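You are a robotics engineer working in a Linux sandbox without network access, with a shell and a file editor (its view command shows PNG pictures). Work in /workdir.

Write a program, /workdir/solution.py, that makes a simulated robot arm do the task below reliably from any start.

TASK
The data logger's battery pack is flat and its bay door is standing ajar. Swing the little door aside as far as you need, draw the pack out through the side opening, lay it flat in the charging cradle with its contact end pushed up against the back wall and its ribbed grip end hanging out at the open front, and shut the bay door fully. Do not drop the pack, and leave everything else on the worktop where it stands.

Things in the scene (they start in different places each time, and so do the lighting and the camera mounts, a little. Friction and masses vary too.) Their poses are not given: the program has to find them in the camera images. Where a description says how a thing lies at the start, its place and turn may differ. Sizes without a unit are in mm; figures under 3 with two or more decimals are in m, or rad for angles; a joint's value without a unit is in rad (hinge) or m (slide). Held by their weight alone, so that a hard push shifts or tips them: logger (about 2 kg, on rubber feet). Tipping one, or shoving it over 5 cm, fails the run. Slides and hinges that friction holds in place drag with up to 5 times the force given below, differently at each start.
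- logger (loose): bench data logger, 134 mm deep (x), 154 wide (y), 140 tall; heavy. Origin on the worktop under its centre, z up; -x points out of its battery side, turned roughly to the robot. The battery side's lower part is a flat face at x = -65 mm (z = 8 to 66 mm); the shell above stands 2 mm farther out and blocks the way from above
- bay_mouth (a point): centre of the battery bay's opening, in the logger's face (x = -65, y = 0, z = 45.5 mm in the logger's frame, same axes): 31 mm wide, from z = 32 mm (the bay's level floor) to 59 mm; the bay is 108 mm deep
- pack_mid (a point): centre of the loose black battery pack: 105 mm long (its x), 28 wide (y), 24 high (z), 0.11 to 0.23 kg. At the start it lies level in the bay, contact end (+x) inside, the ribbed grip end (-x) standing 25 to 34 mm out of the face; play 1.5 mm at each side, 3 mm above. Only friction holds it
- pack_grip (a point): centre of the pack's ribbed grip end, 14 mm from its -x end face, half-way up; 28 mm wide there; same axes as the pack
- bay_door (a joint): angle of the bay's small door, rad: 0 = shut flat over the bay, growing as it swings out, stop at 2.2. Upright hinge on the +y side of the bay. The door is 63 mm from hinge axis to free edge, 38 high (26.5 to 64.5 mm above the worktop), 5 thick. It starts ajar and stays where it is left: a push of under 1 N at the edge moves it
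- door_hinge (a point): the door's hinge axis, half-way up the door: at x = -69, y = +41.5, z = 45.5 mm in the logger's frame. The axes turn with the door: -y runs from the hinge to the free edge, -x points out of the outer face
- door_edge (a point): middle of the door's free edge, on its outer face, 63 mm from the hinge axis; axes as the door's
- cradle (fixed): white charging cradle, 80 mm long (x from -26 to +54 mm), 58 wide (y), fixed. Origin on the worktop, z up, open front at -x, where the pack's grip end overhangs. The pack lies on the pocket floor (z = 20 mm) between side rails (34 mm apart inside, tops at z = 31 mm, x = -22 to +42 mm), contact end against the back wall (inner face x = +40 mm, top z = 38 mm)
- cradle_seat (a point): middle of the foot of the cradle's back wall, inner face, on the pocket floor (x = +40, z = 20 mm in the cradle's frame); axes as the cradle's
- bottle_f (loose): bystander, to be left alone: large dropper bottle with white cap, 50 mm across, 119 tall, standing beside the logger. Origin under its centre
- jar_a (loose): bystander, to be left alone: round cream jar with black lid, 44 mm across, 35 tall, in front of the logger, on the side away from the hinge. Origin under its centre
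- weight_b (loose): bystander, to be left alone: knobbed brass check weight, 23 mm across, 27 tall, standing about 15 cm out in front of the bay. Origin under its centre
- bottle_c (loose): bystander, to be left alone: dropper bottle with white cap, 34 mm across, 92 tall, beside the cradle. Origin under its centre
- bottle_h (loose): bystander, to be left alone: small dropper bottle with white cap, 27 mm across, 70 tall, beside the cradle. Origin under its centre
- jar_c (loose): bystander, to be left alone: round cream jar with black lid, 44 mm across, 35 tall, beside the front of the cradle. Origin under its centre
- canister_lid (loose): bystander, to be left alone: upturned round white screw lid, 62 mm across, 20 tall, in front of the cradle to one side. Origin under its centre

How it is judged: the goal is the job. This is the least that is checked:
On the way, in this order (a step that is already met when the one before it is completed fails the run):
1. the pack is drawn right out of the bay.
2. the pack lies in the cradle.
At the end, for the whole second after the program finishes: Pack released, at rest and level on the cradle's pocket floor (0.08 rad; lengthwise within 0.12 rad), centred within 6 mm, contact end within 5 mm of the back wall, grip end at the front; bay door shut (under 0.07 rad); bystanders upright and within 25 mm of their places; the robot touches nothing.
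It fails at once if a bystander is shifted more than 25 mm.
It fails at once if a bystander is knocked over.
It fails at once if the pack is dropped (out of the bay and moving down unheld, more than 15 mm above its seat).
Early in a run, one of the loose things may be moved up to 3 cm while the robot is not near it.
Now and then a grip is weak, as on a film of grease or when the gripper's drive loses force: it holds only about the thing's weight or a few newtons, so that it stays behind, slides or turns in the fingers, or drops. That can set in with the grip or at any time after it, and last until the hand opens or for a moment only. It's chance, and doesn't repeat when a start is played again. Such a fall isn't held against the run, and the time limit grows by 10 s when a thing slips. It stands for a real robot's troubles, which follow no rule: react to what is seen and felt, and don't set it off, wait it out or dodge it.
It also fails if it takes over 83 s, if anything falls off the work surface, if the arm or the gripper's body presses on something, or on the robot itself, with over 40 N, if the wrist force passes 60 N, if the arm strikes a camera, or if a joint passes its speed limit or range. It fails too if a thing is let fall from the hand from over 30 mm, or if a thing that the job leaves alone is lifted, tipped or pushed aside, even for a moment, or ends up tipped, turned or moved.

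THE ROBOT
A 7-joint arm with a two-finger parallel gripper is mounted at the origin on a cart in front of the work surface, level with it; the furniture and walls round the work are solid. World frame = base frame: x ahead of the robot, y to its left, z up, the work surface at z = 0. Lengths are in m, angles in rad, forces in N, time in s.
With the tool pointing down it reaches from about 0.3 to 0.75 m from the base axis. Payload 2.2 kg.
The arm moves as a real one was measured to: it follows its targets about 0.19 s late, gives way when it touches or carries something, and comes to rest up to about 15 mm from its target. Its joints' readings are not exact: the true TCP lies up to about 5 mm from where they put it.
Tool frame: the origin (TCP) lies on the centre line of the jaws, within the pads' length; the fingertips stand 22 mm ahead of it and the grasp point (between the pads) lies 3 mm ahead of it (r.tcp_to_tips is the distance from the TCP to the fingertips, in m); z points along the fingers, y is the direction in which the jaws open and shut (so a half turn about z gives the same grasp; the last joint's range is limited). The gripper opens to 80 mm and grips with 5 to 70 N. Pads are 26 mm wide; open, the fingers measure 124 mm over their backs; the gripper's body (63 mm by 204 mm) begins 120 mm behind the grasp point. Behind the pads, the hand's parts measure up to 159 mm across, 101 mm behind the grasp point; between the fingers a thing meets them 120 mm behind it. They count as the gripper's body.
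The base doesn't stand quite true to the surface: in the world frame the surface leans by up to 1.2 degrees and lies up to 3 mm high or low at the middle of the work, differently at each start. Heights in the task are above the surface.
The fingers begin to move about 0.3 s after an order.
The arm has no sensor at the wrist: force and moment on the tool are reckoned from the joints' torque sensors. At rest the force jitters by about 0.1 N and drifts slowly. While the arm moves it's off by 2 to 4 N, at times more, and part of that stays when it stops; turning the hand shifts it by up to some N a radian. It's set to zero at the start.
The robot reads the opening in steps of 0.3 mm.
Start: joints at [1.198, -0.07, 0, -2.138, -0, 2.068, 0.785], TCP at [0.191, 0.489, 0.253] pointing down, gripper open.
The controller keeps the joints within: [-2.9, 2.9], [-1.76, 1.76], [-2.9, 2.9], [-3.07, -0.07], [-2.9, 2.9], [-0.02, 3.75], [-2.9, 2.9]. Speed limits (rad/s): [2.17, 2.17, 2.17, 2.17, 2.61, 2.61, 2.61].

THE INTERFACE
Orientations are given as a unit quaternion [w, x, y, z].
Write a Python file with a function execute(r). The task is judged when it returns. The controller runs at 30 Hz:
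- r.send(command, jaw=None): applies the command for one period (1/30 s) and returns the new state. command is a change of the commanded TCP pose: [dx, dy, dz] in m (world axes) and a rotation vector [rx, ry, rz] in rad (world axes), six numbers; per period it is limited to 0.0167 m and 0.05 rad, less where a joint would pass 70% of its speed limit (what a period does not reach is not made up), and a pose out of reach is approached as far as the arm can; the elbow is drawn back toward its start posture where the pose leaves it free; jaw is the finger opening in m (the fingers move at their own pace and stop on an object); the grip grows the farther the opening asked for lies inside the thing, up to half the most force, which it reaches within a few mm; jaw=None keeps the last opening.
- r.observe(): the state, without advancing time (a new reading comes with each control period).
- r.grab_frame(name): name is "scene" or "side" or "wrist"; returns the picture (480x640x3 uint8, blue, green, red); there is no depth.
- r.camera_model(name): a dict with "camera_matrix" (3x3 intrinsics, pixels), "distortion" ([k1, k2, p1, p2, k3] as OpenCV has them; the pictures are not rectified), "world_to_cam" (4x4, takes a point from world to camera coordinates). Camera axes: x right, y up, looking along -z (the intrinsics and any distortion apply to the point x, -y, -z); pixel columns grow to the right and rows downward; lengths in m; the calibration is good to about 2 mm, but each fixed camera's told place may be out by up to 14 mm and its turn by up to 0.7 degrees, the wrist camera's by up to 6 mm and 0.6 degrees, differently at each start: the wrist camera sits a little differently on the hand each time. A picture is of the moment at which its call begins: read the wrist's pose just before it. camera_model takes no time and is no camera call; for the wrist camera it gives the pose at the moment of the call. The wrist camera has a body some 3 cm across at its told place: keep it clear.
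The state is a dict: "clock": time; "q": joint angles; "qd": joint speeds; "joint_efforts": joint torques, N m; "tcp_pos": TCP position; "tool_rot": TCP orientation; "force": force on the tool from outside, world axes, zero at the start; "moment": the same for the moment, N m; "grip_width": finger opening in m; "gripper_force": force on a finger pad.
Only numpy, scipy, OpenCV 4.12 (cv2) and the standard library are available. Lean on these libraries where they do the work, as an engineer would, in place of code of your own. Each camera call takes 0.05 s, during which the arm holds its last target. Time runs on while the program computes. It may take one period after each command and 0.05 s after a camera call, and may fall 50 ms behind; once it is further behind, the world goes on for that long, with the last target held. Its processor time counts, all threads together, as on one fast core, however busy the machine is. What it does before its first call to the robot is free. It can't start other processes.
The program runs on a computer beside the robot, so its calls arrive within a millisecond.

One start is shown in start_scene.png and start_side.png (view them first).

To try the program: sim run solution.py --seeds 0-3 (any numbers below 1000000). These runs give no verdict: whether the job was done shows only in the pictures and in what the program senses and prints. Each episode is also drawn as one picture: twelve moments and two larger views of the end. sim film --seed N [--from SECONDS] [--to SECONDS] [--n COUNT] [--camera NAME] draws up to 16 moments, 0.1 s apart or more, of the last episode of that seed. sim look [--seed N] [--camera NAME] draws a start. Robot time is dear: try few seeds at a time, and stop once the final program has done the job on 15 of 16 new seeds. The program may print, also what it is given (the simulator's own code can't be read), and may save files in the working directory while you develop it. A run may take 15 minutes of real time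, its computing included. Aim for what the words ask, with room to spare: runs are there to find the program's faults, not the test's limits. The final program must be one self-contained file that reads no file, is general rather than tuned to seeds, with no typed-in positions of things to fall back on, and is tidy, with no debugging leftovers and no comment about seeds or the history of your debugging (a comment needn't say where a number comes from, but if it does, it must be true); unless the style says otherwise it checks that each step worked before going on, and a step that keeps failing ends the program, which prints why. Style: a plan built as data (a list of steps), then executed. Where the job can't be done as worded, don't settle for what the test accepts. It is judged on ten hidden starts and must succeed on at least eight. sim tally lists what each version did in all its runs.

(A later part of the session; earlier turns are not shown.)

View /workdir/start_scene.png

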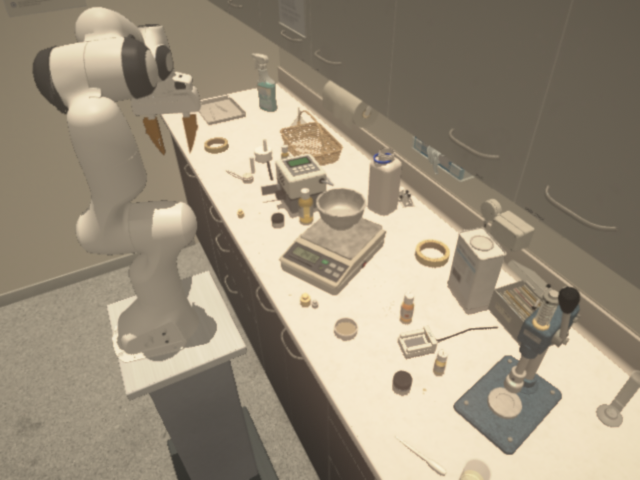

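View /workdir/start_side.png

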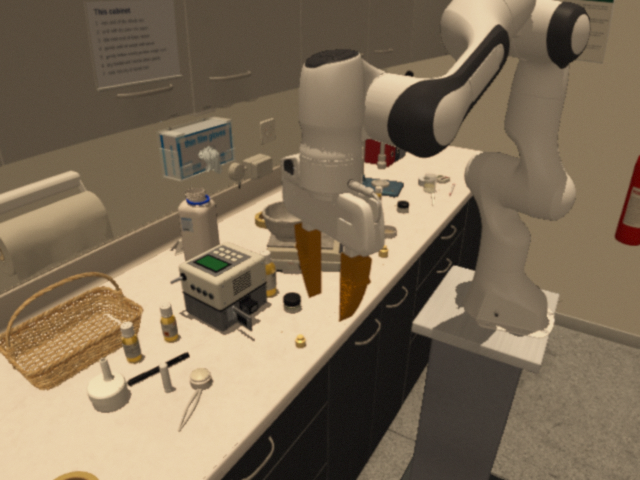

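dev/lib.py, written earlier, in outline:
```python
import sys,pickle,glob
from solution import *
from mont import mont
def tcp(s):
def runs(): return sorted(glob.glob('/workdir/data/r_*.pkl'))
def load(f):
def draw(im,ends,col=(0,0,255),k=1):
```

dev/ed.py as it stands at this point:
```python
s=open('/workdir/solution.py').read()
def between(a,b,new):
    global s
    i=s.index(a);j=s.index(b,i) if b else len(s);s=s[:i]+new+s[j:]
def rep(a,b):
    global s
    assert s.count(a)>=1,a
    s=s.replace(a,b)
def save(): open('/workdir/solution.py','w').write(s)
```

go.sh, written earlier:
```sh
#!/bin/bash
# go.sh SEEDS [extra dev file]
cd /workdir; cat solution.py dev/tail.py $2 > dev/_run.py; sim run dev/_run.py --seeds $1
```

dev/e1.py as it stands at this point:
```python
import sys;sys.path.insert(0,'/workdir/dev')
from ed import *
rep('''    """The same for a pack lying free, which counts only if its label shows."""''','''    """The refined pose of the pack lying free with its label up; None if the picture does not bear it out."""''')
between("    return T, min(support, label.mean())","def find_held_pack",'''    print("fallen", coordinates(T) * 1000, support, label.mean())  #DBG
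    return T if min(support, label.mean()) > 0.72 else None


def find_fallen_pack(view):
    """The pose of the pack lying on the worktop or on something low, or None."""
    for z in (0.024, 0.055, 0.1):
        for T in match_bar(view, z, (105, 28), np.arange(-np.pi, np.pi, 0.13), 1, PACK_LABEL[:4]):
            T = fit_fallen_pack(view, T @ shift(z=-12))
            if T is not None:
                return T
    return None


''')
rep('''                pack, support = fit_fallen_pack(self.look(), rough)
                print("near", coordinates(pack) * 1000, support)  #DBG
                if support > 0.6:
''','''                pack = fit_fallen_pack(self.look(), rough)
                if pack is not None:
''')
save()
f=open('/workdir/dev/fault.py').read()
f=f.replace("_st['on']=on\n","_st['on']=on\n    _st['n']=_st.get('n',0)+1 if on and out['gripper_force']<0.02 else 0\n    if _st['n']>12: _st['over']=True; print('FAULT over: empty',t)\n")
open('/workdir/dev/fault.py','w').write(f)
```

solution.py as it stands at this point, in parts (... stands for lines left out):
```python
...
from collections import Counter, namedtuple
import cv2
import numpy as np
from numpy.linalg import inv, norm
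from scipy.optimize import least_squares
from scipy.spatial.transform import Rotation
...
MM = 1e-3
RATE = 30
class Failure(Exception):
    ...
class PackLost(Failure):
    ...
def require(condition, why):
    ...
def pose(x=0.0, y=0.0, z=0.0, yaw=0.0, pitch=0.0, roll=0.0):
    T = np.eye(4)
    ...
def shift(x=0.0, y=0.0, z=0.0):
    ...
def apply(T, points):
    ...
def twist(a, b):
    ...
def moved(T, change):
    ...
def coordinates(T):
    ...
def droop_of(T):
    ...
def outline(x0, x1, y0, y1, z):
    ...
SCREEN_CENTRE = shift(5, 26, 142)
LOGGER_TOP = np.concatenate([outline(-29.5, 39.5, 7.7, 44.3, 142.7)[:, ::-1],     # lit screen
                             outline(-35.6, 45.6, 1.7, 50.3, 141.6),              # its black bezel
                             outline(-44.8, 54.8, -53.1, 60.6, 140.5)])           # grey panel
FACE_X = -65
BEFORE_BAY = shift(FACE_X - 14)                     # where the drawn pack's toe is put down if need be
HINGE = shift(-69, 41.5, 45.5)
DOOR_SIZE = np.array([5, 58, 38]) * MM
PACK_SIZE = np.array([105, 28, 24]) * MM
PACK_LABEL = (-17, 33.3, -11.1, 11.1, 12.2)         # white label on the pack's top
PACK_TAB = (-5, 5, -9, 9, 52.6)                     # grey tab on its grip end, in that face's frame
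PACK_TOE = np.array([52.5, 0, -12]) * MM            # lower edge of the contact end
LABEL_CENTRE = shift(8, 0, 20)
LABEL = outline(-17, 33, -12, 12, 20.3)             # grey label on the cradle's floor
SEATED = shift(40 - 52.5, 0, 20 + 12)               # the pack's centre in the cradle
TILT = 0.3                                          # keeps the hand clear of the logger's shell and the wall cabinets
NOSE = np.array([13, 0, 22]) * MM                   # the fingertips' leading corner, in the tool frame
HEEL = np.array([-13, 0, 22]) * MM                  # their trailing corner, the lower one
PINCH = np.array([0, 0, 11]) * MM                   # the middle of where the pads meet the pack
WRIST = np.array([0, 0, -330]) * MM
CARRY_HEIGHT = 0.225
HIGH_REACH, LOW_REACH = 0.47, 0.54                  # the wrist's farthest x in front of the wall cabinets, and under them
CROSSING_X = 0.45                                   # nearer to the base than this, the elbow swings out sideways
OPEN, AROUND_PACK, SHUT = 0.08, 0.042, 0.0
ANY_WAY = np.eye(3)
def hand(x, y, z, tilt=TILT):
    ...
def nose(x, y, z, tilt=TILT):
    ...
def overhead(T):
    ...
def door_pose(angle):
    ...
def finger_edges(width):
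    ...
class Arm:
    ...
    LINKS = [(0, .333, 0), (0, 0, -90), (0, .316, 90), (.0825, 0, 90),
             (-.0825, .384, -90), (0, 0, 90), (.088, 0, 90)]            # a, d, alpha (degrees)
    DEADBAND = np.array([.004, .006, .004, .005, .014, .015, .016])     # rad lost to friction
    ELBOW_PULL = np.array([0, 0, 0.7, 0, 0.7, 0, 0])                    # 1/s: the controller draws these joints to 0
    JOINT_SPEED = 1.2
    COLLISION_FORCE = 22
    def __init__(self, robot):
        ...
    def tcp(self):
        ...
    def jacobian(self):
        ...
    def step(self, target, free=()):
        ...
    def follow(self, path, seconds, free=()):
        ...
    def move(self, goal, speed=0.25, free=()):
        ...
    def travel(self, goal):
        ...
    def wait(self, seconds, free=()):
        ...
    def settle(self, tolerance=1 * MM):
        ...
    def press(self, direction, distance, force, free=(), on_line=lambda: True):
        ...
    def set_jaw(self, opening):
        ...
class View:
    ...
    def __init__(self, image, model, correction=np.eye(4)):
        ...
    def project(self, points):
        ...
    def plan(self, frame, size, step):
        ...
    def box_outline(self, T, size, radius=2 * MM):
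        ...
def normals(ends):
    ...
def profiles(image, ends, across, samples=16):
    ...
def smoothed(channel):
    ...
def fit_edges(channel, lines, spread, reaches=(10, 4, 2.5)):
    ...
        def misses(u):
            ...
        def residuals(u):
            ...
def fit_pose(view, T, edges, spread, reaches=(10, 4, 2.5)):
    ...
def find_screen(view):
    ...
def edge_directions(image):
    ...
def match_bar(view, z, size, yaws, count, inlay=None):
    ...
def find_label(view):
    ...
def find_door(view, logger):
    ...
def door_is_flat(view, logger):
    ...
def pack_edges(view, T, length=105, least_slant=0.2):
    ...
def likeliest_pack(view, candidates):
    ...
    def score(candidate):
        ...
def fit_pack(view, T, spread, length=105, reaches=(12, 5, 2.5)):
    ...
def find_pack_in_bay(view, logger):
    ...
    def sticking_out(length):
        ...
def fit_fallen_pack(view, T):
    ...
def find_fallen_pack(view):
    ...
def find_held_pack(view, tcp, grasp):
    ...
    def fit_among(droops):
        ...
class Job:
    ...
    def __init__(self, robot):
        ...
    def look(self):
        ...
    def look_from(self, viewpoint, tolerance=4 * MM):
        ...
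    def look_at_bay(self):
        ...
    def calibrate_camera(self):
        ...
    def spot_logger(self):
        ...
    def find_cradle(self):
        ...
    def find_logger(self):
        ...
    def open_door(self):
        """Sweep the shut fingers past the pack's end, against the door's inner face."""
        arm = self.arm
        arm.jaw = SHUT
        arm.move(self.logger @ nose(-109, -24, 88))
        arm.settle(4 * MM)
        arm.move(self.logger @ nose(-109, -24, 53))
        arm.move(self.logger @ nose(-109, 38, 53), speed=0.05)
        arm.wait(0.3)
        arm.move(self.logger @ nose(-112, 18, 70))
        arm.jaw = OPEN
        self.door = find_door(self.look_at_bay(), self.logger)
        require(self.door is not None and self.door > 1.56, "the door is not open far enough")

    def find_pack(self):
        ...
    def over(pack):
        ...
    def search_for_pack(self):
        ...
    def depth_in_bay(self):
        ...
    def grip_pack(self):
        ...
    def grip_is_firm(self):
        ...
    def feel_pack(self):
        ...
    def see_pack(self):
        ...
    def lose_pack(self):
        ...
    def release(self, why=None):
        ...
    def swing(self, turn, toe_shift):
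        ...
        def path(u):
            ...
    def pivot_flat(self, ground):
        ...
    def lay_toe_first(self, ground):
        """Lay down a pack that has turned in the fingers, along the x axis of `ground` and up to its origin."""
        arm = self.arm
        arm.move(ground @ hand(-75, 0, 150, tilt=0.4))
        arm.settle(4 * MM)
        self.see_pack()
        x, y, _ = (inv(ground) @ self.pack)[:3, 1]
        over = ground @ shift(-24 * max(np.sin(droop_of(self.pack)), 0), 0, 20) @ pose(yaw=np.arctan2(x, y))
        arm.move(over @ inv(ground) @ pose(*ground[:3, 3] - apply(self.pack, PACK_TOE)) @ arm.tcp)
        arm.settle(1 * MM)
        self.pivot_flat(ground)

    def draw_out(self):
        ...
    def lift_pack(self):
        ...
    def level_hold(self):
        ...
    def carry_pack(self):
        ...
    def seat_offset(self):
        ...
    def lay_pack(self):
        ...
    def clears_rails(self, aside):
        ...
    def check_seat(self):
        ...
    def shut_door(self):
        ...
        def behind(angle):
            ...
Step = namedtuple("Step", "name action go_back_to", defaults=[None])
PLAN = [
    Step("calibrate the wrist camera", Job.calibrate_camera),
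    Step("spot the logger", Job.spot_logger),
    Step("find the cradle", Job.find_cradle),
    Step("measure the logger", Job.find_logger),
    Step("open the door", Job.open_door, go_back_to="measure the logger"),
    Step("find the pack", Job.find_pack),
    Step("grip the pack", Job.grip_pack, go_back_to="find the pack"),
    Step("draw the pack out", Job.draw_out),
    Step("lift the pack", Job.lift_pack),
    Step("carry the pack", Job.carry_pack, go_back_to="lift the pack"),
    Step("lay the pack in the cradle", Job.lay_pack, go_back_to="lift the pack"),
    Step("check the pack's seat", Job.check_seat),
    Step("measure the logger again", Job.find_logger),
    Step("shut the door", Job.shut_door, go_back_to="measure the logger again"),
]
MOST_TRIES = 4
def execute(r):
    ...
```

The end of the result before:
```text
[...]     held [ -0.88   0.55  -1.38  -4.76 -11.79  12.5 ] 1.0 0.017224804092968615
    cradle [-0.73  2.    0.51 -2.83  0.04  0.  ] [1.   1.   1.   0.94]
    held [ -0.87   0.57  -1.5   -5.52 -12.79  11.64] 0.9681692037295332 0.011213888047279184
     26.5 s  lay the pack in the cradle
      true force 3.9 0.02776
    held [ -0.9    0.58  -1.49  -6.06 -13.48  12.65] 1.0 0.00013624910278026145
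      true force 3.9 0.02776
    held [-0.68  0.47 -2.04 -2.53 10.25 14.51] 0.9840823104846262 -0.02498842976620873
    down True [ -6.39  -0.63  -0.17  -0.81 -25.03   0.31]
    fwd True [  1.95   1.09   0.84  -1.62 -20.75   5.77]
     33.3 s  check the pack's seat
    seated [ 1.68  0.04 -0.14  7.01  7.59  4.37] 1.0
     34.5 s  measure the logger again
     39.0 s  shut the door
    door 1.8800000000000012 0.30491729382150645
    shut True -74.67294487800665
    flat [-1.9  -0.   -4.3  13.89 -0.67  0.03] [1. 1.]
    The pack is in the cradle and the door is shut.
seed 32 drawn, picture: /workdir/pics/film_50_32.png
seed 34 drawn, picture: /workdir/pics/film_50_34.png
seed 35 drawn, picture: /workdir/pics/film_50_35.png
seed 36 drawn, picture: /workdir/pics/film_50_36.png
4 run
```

```bash
cd /workdir && python3 - <<'E'
import sys;sys.path.insert(0,'dev')
from lib import *
ims=[]
for f,t0,n in (('data/r_1799216850.827_088c.pkl',27,3),('data/r_1799216850.875_bbe1.pkl',19.5,3)):
    vs,log=load(f)
    idx=[i for i,v in enumerate(vs) if v.s['clock']>t0][:n]
    for i in idx:
        v=vs[i];T,s=fit_pack(v,v.tcp@v.j['grasp'],(3,1,2,12,40,4));print(v.s['clock'],s,twist(v.j['grasp'],inv(v.tcp)@T)*1000,v.s['gripper_force'],v.s['qd'])
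        ims.append(overlay(v,vs[min(i+1,len(vs)-1)].j))
cv2.imwrite('pics/a.png',mont(ims,3))
E
```

View /workdir/pics/a.png

```text
27.3833 0.9363660044991182 [  0.61  -0.45  -2.56   2.75  -5.85 -14.04] 34.97445188462734 [ 0.08 -0.02 -0.05 -0.01  0.02 -0.02 -0.  ]
28.9333 0.8866978100413593 [  -2.41   -0.02    5.57    2.72 -177.92   -0.02] 34.999854639172554 [-0.   -0.14 -0.03  0.08 -0.1  -0.2   0.1 ]
31.5167 0.9045575788143595 [  0.01   0.09  -0.92   2.3  -25.22   1.23] 35.00220738351345 [ 0.02  0.01 -0.02 -0.   -0.01  0.    0.01]
19.6667 0.8958733394344773 [-2.56  0.36 -1.95 -3.68 32.69  6.35] 34.9866646528244 [ 0.   -0.01 -0.   -0.01 -0.02  0.    0.01]
21.2167 0.5902172310208521 [ -2.64  -0.03   1.59   0.82 -29.7   -5.  ] 34.99959535896778 [-0.04 -0.12  0.06  0.07  0.08 -0.16 -0.09]
23.9917 0.9681786320112155 [ -3.36   0.18  -0.46   0.3  -11.61   4.95] 35.0015164911747 [-0.01  0.    0.01 -0.   -0.    0.   -0.  ]
```

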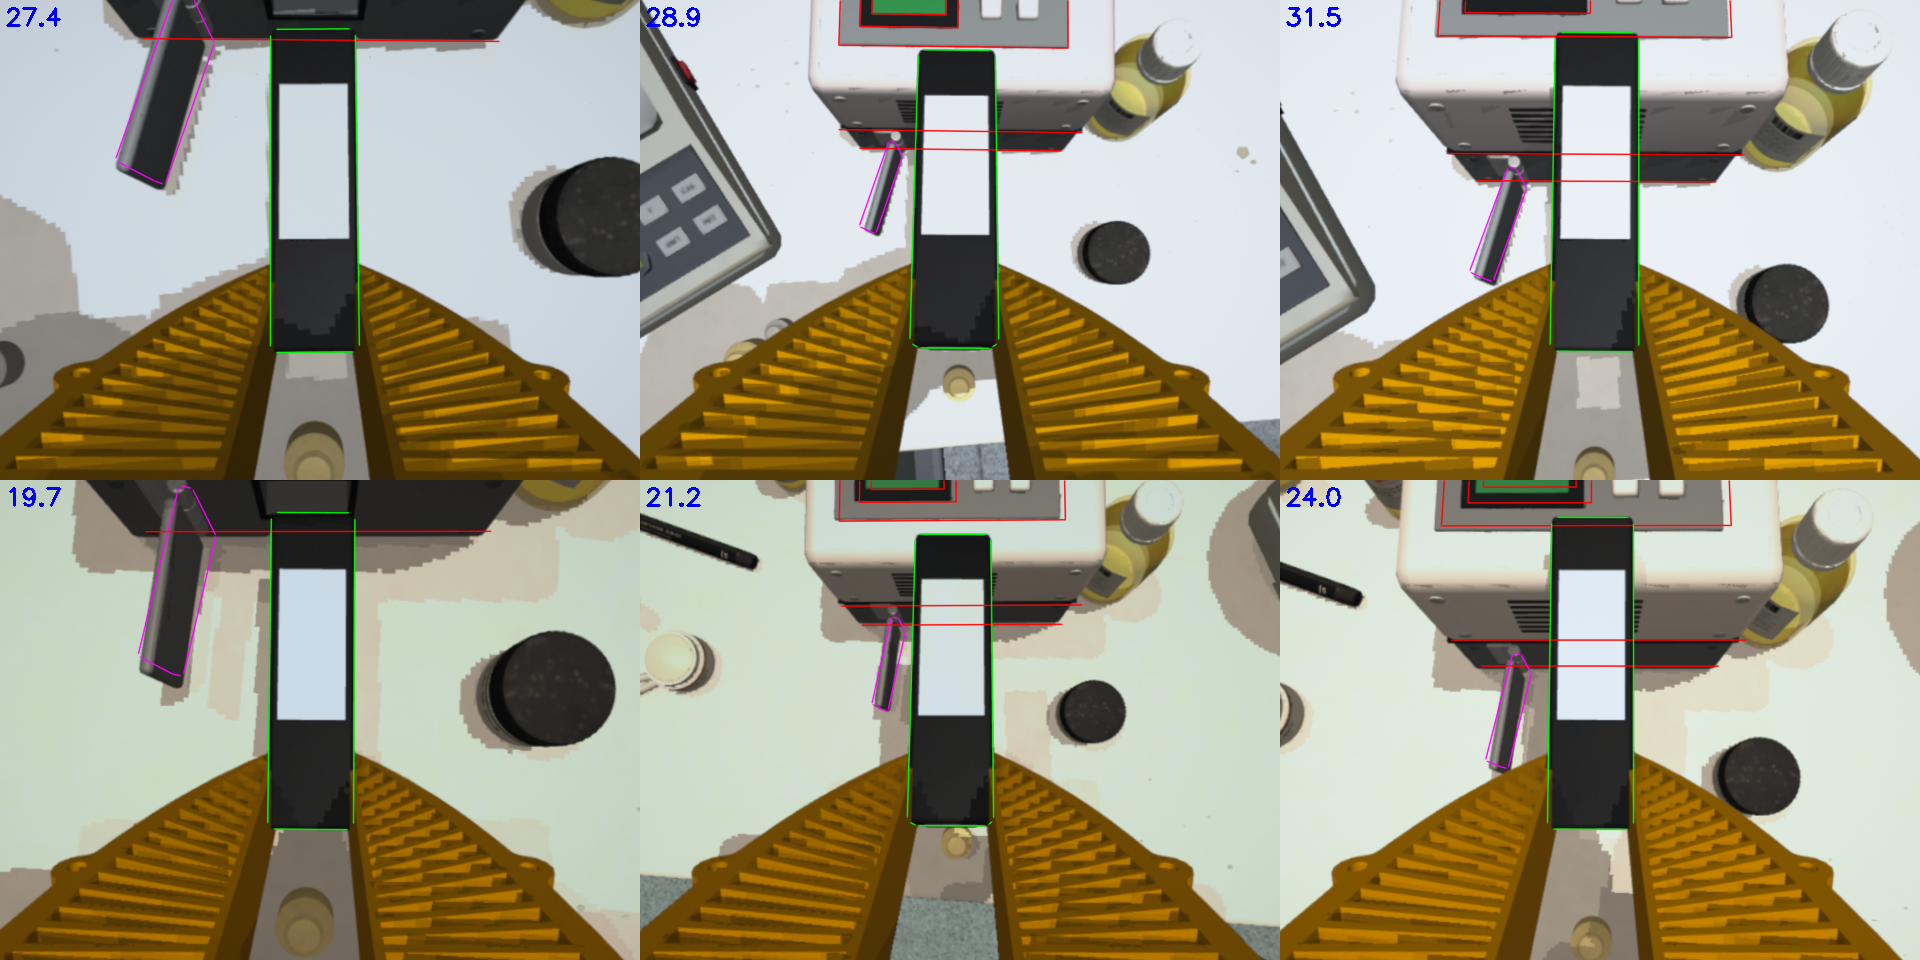

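```bash
cd /workdir && python3 - <<'E'
import sys;sys.path.insert(0,'dev')
from lib import *
for f,t0,t1 in (('data/r_1799216850.827_088c.pkl',27.3,31.6),('data/r_1799216850.875_bbe1.pkl',19.6,21.3),('data/r_1799216679.571_f1a4.pkl',17.5,19)):
    vs,log=load(f);j=[v for v in vs if v.s['clock']>t0+.3][0].j;print(f)
    for l in log:
        s=l[0]
        if t0<s['clock']<t1 and round(s['clock']*30)%(3 if s['clock']<t0+1.7 else 6)==0: print(round(s['clock'],2),apply(inv(j['logger'])@tcp(s)@j['held'],PACK_TOE)*1000,s['force'],s['moment'],round(s['gripper_force'],1),s['grip_width'])
E
```

```text
data/r_1799216850.827_088c.pkl
27.5 [-82.02   3.35  33.27] [-3.39  0.83 -2.04] [ 0.13  0.71 -0.16] 35.0 0.025678
27.6 [-82.01   2.9   33.83] [-3.62  1.01 -2.17] [ 0.07  0.73 -0.13] 35.0 0.025678
27.7 [-81.44   3.4   35.53] [-4.23  1.67 -2.94] [ 0.1   0.79 -0.1 ] 35.0 0.025678
27.8 [-79.34   3.05  40.91] [-4.18  1.36 -4.28] [ 0.16  0.96 -0.12] 35.0 0.025678
27.9 [-77.43   2.65  50.05] [-3.27  0.91 -4.68] [ 0.19  0.96 -0.08] 35.0 0.025678
28.0 [-75.8    3.46  62.9 ] [-2.21  1.44 -4.15] [ 0.16  0.91 -0.01] 35.0 0.025678
28.1 [-75.29   3.51  78.13] [-3.78  2.74 -3.85] [ 0.12  0.8  -0.01] 35.0 0.025678
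28.2 [-75.87   2.21  94.79] [-4.2   1.99 -4.94] [ 0.16  0.98 -0.07] 35.0 0.025678
28.3 [-76.84   1.93 111.73] [-4.74  1.28 -5.61] [ 0.24  0.98 -0.18] 35.0 0.025678
28.4 [-78.24   2.86 128.29] [-5.56  1.03 -3.51] [ 0.2   0.81 -0.26] 35.0 0.025678
28.5 [-78.27   3.06 145.92] [-3.37  1.84 -4.45] [ 0.24  1.03 -0.06] 35.0 0.025678
28.6 [-76.49   1.81 164.74] [-2.4   2.19 -4.56] [0.17 1.   0.04] 35.0 0.025678
28.7 [-76.27   1.32 180.33] [-1.4   3.   -4.04] [0.11 1.06 0.22] 35.0 0.025678
28.8 [-76.79   1.53 192.19] [-1.47  1.8  -5.07] [0.25 1.19 0.08] 35.0 0.025678
28.9 [-76.92   2.28 201.41] [-1.67  1.51 -4.04] [0.26 1.04 0.04] 35.0 0.025678
data/r_1799216850.875_bbe1.pkl
data/r_1799216679.571_f1a4.pkl
```

```bash
cd /workdir && python3 - <<'E'
import sys;sys.path.insert(0,'dev')
from lib import *
for f in runs()[-16:]:
    vs,log=load(f)
    hv=[v for v in vs if v.j['held'] is not None]
    top=[v for v in hv if v.tcp[2,3]>.2]
    if not top: continue
    b=top[0];a=[v for v in hv if v.s['clock']<b.s['clock']][-1];j=b.j
    S=[l[0] for l in log if a.s['clock']<l[0]['clock']<b.s['clock']]
    toe=np.array([apply(inv(j['logger'])@tcp(s)@j['held'],PACK_TOE)*1000 for s in S]);ay=j['logger'][:3,1]
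    M=np.array([s['moment']@ay for s in S]);F=np.array([s['force'][2] for s in S])
    print(f[-8:-4],'maxtoe',round(toe[toe[:,2]<140,0].max(),1),'M',(M[::4]-M[0]),'Fz',(F[::8]-F[0]).round(1))
E
sim film --seed 34 --from 19.7 --to 21.3 --n 16 --camera wrist
```

```text
8616 maxtoe -78.6 M [ 0.    0.01 -0.06 -0.18 -0.23 -0.49 -0.33 -0.2  -0.6  -0.41 -0.24] Fz [ 0.  -1.2 -1.6 -1.   0.3 -2.3]
d563 maxtoe -77.7 M [0.   0.12 0.37 0.44 0.05 0.26 0.18 0.38 0.35 0.27 0.14] Fz [ 0.  -2.1 -1.  -1.4 -1.7 -1.2]
dff2 maxtoe -78.0 M [ 0.    0.03  0.18  0.19  0.25 -0.12 -0.11 -0.13  0.23 -0.05  0.02] Fz [ 0.  -1.  -0.5 -1.7 -0.4 -0.7]
4a18 maxtoe -77.7 M [ 0.    0.03 -0.01 -0.2  -0.09 -0.07 -0.12 -0.13 -0.14 -0.12 -0.31] Fz [ 0.  -0.8 -2.4 -2.2 -0.2 -1.2]
2c74 maxtoe -75.5 M [ 0.   -0.01  0.04  0.09 -0.14 -0.02 -0.1   0.04  0.06 -0.09  0.04  0.17] Fz [ 0.  -0.8 -1.6 -0.6 -1.4 -0.1]
9e9b maxtoe -75.9 M [ 0.    0.    0.09  0.2   0.17  0.09 -0.01  0.08  0.09 -0.16 -0.19] Fz [ 0.  -1.  -3.1 -1.  -1.9  0.8]
0ce1 maxtoe -77.9 M [ 0.    0.05  0.03  0.02 -0.05 -0.09  0.24  0.21  0.12  0.18  0.2   0.19] Fz [ 0.  -1.7 -0.3 -4.3 -2.5 -3.7]
4492 maxtoe -74.3 M [ 0.    0.06  0.08  0.09  0.01  0.01  0.01  0.12 -0.03 -0.03  0.1 ] Fz [ 0.  -1.4 -2.6 -1.8 -2.4 -0.7]
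7b85 maxtoe -74.2 M [ 0.    0.05  0.06  0.06 -0.03  0.06  0.07  0.08 -0.02  0.02  0.16] Fz [ 0.  -1.4 -3.  -1.  -2.1 -0.2]
d1c1 maxtoe -78.1 M [ 0.    0.03  0.08  0.    0.07  0.1  -0.04  0.13  0.05  0.    0.06] Fz [ 0.  -1.6 -2.5 -0.9 -1.4 -1.3]
2827 maxtoe -78.9 M [ 0.    0.03  0.09  0.08 -0.08 -0.02  0.08  0.09 -0.23 -0.1  -0.05] Fz [ 0.  -1.6 -0.4 -0.5  0.9  0.3]
088c maxtoe -75.3 M [0.   0.06 0.02 0.22 0.24 0.26 0.35 0.15 0.31 0.31 0.52] Fz [ 0.  -0.7 -2.4 -3.9 -2.3 -3.3]
bbe1 maxtoe -78.8 M [ 0.    0.    0.07  0.14 -0.    0.05 -0.24  0.11 -0.12 -0.03  0.  ] Fz [ 0.  -1.6 -0.8  0.6  0.9  0.3]
686b maxtoe -78.1 M [ 0.   -0.01  0.04  0.01  0.1   0.02  0.08  0.04  0.01  0.    0.  ] Fz [ 0.  -0.  -0.5  0.5 -1.7 -0. ]
0880 maxtoe -79.4 M [ 0.   -0.02 -0.    0.42  0.33  0.16  0.13  0.08  0.18  0.11 -0.04] Fz [ 0.  -1.1 -0.2  1.8  1.2  3.3]
picture: /workdir/pics/part_5_34.png
```

View /workdir/pics/part_5_34.png

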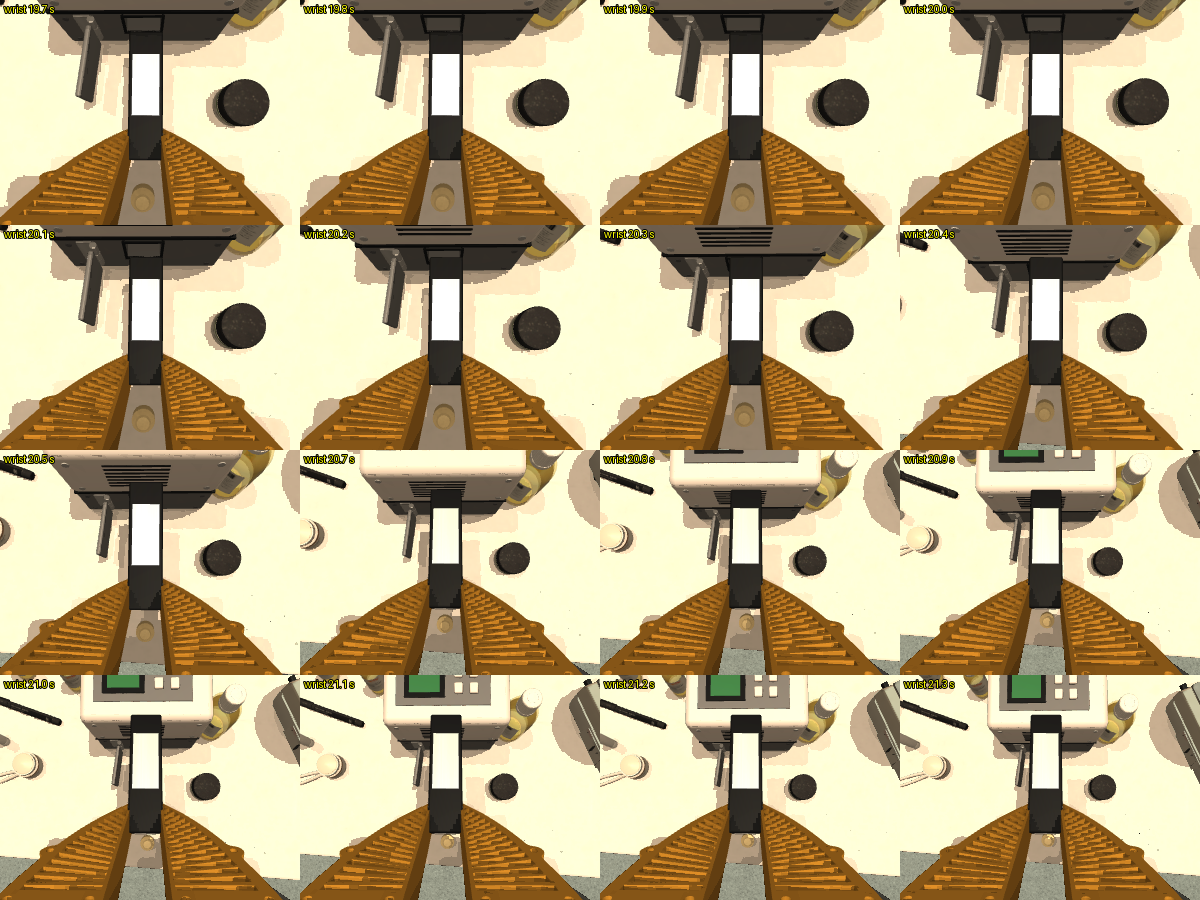

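```bash
cd /workdir && cat > dev/e1.py <<'E'
import sys;sys.path.insert(0,'/workdir/dev')
from ed import *
rep('''        arm.move(ground @ hand(-75, 0, 150, tilt=0.4))
        arm.settle(4 * MM)
        self.see_pack()
''','''        arm.wait(0.3)
        self.see_pack()
''')
save()
E
python3 dev/e1.py; rm -rf dev/claim_*; echo '[[5.0,99,0.02772,1],[6.5,99,0.02772,1],[8.5,99,0.02772,1],[3.0,0.5,0.02775,1]]' > dev/faults.json; dev/go.sh 37-40 dev/fault.py | grep -v -E "calibrate|spot the|qmin|^    logger"
```

```text
seed 37: ran (74.18 s, 2.88 s of it while the program computed)
  peaks (forces smoothed over 0.04 s; joint_speed as a share of its limit): {'wrist_N': 24.73, 'joint_speed': 0.4}
  printed:
    data/r_1799217002.481_ec62.pkl
      0.0 s  find the cradle
    cradle [ 532.56  375.      0.68 -219.4     0.02    0.01]
      2.6 s  measure the logger
      5.9 s  open the door
    door 1.740000000000001 0.3321501565283442
     11.3 s  find the pack
    stub [-44.51   1.62  45.54   2.     0.06  -0.12] 29 0.9087086904013786
     11.5 s  grip the pack
    grip 0.026025 34.990234449505806 [  37.66    0.     20.83   -0.01 -301.41 3139.89]
     14.9 s  draw the pack out
    FAULT [3.0, 0.5, 0.02775, 1] 14.9167
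    held [-1.32 -0.13 -1.79  1.65  4.67 -3.65] 0.9204225592553976 0.004732656720682158
     17.3 s  lift the pack
      true force 35.0 0.026025
    held [  -61.37    -0.01    31.22    -1.41 -1743.87     0.67] 0.7529233416618119 1.741414052521155
    held [  -54.09    -0.12    35.92    -0.03 -1580.68     0.03] 0.6171797021382881 1.5805711215464062
    held [  -61.62    -0.39    30.91     6.22 -1750.92    -2.7 ] 0.7857255468329348 1.746539089234372
     25.8 s  failed: the hand has run into something
     25.8 s  lift the pack
    held [  -54.48    -0.03    33.87    -0.59 -1570.05     0.31] 0.7398904021121189 1.5390864150561485
     27.0 s  carry the pack
    held [  -53.64     0.17    31.66    -0.49 -1572.68     0.27] 0.7411917172065083 1.568236564728552
    cradle [-1.48 -1.32 -1.18  6.06  0.04  0.04] [1. 1. 1. 1.]
    held [  -53.94     0.19    32.51    -0.55 -1570.97     0.27] 0.7333530299175488 1.5819028745414472
     31.7 s  lay the pack in the cradle
    held [  -53.8      0.19    32.16    -0.48 -1571.3      0.3 ] 0.7436815377898175 1.5770789352840913
    held [  -54.53    -0.02    33.93    -0.44 -1570.19     0.36] 0.7476550914987853 1.5750032214698038
    held [  -36.51     1.08    33.07   -18.13 -1170.37    15.96] 0.8137921229327609 1.1717511896624735
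     40.7 s  failed: the hand has run into something
     40.7 s  lift the pack
    held [  -41.92     0.67    33.76   -12.68 -1298.84     9.78] 0.7382515505825009 1.2952644890849658
     42.0 s  carry the pack
    held [  -41.83     0.67    33.82   -12.4  -1296.87    10.26] 0.7435459595551623 1.302609927174179
    cradle [-0.15 -0.13  1.14  1.46 -0.01  0.01] [1. 1. 1. 1.]
    held [  -41.81     0.67    33.68   -12.27 -1297.54    10.11] 0.7499727791335606 1.3015615515106562
     44.7 s  lay the pack in the cradle
    held [  -41.87     0.69    33.79   -12.67 -1298.01    10.59] 0.7441235695939685 1.3001831641303243
    held [  -42.17     0.67    34.02   -12.37 -1301.82     9.6 ] 0.7864579973895445 1.303868940060085
    held [ -20.31    0.84   28.91  -24.78 -768.1    34.99] 0.8413365071869701 0.7721795651265653
    held [  -0.66    0.96    7.08   -8.35 -116.52   21.95] 0.8983849557287554 0.1196643610940727
    held [ 1.06  0.57  3.33 -5.99 -2.1  12.66] 0.9204348373919234 0.0061969599667025576
    down False [-12.85   3.98  -6.23  -8.01   6.15   4.33]
    fwd True [ -2.53   0.67   2.69 -11.88   9.68  -1.4 ]
     58.0 s  check the pack's seat
    seated [ -1.61   0.84   0.11 -15.61  -1.97  -2.33] 1.0
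     59.1 s  measure the logger again
     63.8 s  shut the door
    door 1.720000000000001 0.3638798894541759
    shut True -70.96859039164337
    flat [-0.11 -0.   -5.06  2.18 -0.89  0.04] [0.81 1.  ]
    The pack is in the cradle and the door is shut.
seed 38: ran (71.94 s, 1.32 s of it while the program computed)
  peaks (forces smoothed over 0.04 s; joint_speed as a share of its limit): {'wrist_N': 6.68, 'joint_speed': 0.29}
  printed:
    data/r_1799217002.442_e30d.pkl
      0.0 s  find the cradle
    cradle [ 473.54 -388.8    11.2  -137.4    -0.07   -0.01]
      3.6 s  measure the logger
      6.7 s  open the door
    door 1.7800000000000011 0.3269848641323412
     12.1 s  find the pack
    stub [-47.04   1.96  44.57   0.75   0.19  -0.09] 29 1.0
     12.3 s  grip the pack
    grip 0.026025 35.231357144366484 [   34.95     0.      20.28     0.06  -300.95 -3140.94]
     17.3 s  draw the pack out
    FAULT [6.5, 99, 0.02772, 1] 17.3
    held [ 0.09  0.63 -1.68 -4.21 20.46 13.52] 0.878015791068666 -0.03289343140808521
     19.6 s  lift the pack
    held [-0.25  0.58 -1.11 -3.33  0.51 14.06] 0.9363132844340591 -0.01904488361253324
     21.2 s  carry the pack
      true force 35.0 0.026025
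    held [  -53.32     0.09    32.27    -0.91 -1599.6      0.51] 1.0 1.5994280425667171
    cradle [-2.72 -0.43 -3.9  -3.81 -0.02 -0.02] [1. 1. 1. 1.]
    held [  -60.16     0.04    29.88    -0.63 -1738.57     0.4 ] 0.8379145871658418 1.7486158080227674
     25.7 s  lay the pack in the cradle
    held [  -60.14     0.05    29.86    -0.63 -1738.5      0.52] 0.8379103392007878 1.745227934670928
      true force 2.3 0.02776
    held [  -59.73     0.07    29.57    -0.68 -1738.47     0.72] 0.9688956358887342 1.741774347173347
    held [ -27.6    -0.18   22.52    0.58 -939.5    -8.24] 1.0 0.9441591769532512
      true force 3.1 0.02776
    held [   7.47   -0.1     6.36   27.34 -119.03  -17.78] 0.4242322591215758 0.12200080608716538
     34.9 s  failed: the pack is not clear in the hand
     34.9 s  lift the pack
    FAULT over: empty 35.775
     36.3 s  failed: the pack has slipped out of the fingers
     36.3 s  find the pack
    fallen [ 391.9  -382.15   18.5  -103.06  -32.05   -7.67] 1.0 1.0
    fallen [ 392.39 -380.54   17.97 -103.21  -34.42  -12.32] 1.0 1.0
     40.0 s  grip the pack
    grip 0.026025 34.87104029060852 [  30.17    0.     18.15   -0.35 -150.05 3141.29]
     43.5 s  draw the pack out
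     43.5 s  lift the pack
    held [  0.73  -0.42   0.01  -0.79 -13.98  -9.26] 0.8571016746114852 -0.024686865143756273
     45.1 s  carry the pack
    held [  0.68  -0.4    0.09  -0.9  -14.23 -10.74] 0.8571081623913896 -0.12014592037459829
    cradle [-0.23  1.36  0.81 14.75 -0.12 -0.12] [1. 1. 1. 1.]
    held [  0.64  -0.4    0.08  -0.23 -10.39 -10.5 ] 0.873000332301331 -0.1406188438945585
     47.9 s  lay the pack in the cradle
    held [ 0.74 -0.44 -0.16  0.26 -3.25 -9.38] 0.7701056115714743 -0.0089856620147308
    held [ 0.93 -0.34 -1.19  0.93 30.8  -5.56] 0.8415358474962379 -0.038259263750841446
    down True [ -5.13  -0.91  -0.62  -3.9  -38.05  -1.82]
    fwd True [  1.35   0.44   0.92  -3.93 -29.02   3.84]
     55.2 s  check the pack's seat
    seated [  0.29  -0.67   0.3   11.27 -13.91   2.13] 1.0
     57.2 s  measure the logger again
     61.7 s  shut the door
    door 1.8000000000000012 0.2542035498127358
    shut True -74.23473090982627
    flat [-2.11 -0.   -1.98  2.73 -0.26  0.01] [0.38 1.  ]
    The pack is in the cradle and the door is shut.
seed 39: ran (54.54 s, 0.61 s of it while the program computed)
  peaks (forces smoothed over 0.04 s; joint_speed as a share of its limit): {'wrist_N': 7.15, 'joint_speed': 0.3}
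  printed:
    data/r_1799217002.438_979c.pkl
      0.0 s  find the cradle
    cradle [ 487.05  284.91    7.93 -130.49   -0.02   -0.  ]
      2.6 s  measure the logger
      5.3 s  open the door
    door 1.680000000000001 0.2451104790961726
     10.7 s  find the pack
    stub [-37.98   2.25  45.42  -0.59   0.08  -0.02] 23 0.889842115925766
     11.0 s  grip the pack
    grip 0.026025 34.97465595602989 [  42.7     0.     23.04    0.59 -301.13 3141.16]
     16.0 s  draw the pack out
    FAULT [5.0, 99, 0.02772, 1] 15.9667
     17.5 s  failed: the grip has weakened
     17.5 s  find the pack
    fallen [ 483.21  -86.58   -7.03  499.05 -171.36  -12.68] 0.3308379407323294 0.296875
    fallen [  502.77  -278.98    35.14 -1670.81   -96.5    -23.49] 0.28531852058819407 0.3125
    fallen [ 457.08 -206.97   78.13 2972.76   70.49   24.2 ] 0.15971445592207972 0.265625
    stub [-38.06   1.35  45.63  -0.12   0.11   0.01] 23 0.9112513792718119
     18.6 s  grip the pack
    grip 0.025678 34.987360909581184 [  42.85    0.     23.05    1.02 -301.24 3141.37]
     24.3 s  draw the pack out
    held [ -2.28  -0.57  -1.5    5.33   4.29 -11.9 ] 0.9522842041125186 -0.006467123162381483
     26.8 s  lift the pack
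    held [ -2.28  -0.52  -1.58   3.06  -3.26 -13.91] 0.952291705545108 -0.012622401400551396
     28.4 s  carry the pack
    held [ -2.34  -0.52  -1.45   5.25  -3.36 -12.1 ] 0.9522881707090358 0.0002776684889933756
    cradle [-3.89  1.54  1.78  4.27 -0.2  -0.08] [1. 1. 1. 1.]
    held [ -2.33  -0.46  -1.49   5.31  -4.39 -12.49] 0.952288867958188 0.00846629170262489
     32.6 s  lay the pack in the cradle
    held [ -2.32  -0.46  -1.51   5.22  -3.88 -12.5 ] 0.9522887359314982 0.004940179239938294
    held [ -2.12  -0.37  -1.9    2.52  13.07 -11.7 ] 0.9522846789808328 -0.02179815474992944
    down True [ -5.34   1.42  -3.53  -4.62 -21.57   2.73]
    fwd True [ -0.68  -0.92   0.03  -1.17 -15.06  -4.19]
     39.0 s  check the pack's seat
    seated [  0.21  -1.08   0.98  -6.2  -12.28  -3.28] 1.0
     39.9 s  measure the logger again
     44.2 s  shut the door
    door 1.7800000000000011 0.24895564718536614
    shut True -69.2229642145717
    flat [ 0.66  0.   -5.52 17.   -0.96  0.05] [1.   0.81]
    The pack is in the cradle and the door is shut.
seed 40: ran (53.11 s, 0.59 s of it while the program computed)
  peaks (forces smoothed over 0.04 s; joint_speed as a share of its limit): {'wrist_N': 6.7, 'joint_speed': 0.29}
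  printed:
    data/r_1799217002.457_40d2.pkl
      0.0 s  find the cradle
    cradle [508.01 342.4    2.88 -73.21   0.02   0.03]
      2.6 s  measure the logger
      5.7 s  open the door
    door 1.7600000000000011 0.3236743923054187
     11.1 s  find the pack
    stub [-40.89   1.4   44.36  -0.77   0.2   -0.02] 25 1.0
     11.3 s  grip the pack
    grip 0.026025 34.97327193617821 [  41.04    0.     21.94    1.11 -300.43 3140.81]
     16.2 s  draw the pack out
    FAULT [8.5, 99, 0.02772, 1] 16.25
    held [ 0.47 -0.35 -2.42  2.54 10.93 -9.72] 0.9081456433587358 -0.00014626249381112735
     18.7 s  lift the pack
    held [ 0.44 -0.35 -2.46  2.61  2.62 -8.9 ] 0.9681869662659486 0.0021221755249298344
     20.2 s  carry the pack
    held [  0.39  -0.31  -2.33   2.73   0.08 -10.34] 0.9681875762170673 -0.0020832592469366253
    cradle [-3.76  1.74 -1.58 -3.17  0.06  0.05] [0.69 1.   1.   0.94]
    held [  0.4   -0.27  -2.35   2.13   0.39 -10.33] 0.9681873426755478 -0.0007761910153063663
     25.1 s  lay the pack in the cradle
    held [  -5.5     0.22   10.85   -0.62 -284.49    3.09] 0.9845167966525336 0.2823427979484493
    held [  -5.48    0.13   10.88    2.59 -282.41    2.33] 1.0 0.27897601831448604
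      true force 2.6 0.02776
    held [  -5.18    0.27   10.38   -1.42 -258.66    3.62] 1.0 0.25313299829404395
    held [ -1.56   0.07   2.37  -0.71 -50.1   -3.6 ] 1.0 0.04519917542054994
      true force 2.6 0.02776
    held [  0.31   0.27  -4.96  -0.23 137.91   1.57] 0.9522972521616527 -0.1442006774654207
    held [-0.6   0.2  -1.27 -0.15 31.71  2.06] 1.0 -0.04133425659318331
    down False [-10.07   2.45  -1.31   3.36 -41.42   8.84]
    fwd True [ -0.33  -0.21   1.24   2.51 -34.64   3.31]
     37.3 s  check the pack's seat
    seated [ 0.7   0.24  0.34  3.23 15.1   3.22] 1.0
     38.4 s  measure the logger again
     42.9 s  shut the door
    door 1.7600000000000011 0.31099125781107173
    shut True -71.2298100623392
    flat [ 0.12 -0.   -3.62 11.19 -0.64  0.02] [0.75 1.  ]
    The pack is in the cradle and the door is shut.
seed 37 drawn, picture: /workdir/pics/film_54_37.png
seed 38 drawn, picture: /workdir/pics/film_54_38.png
seed 39 drawn, picture: /workdir/pics/film_54_39.png
seed 40 drawn, picture: /workdir/pics/film_54_40.png
4 run
```

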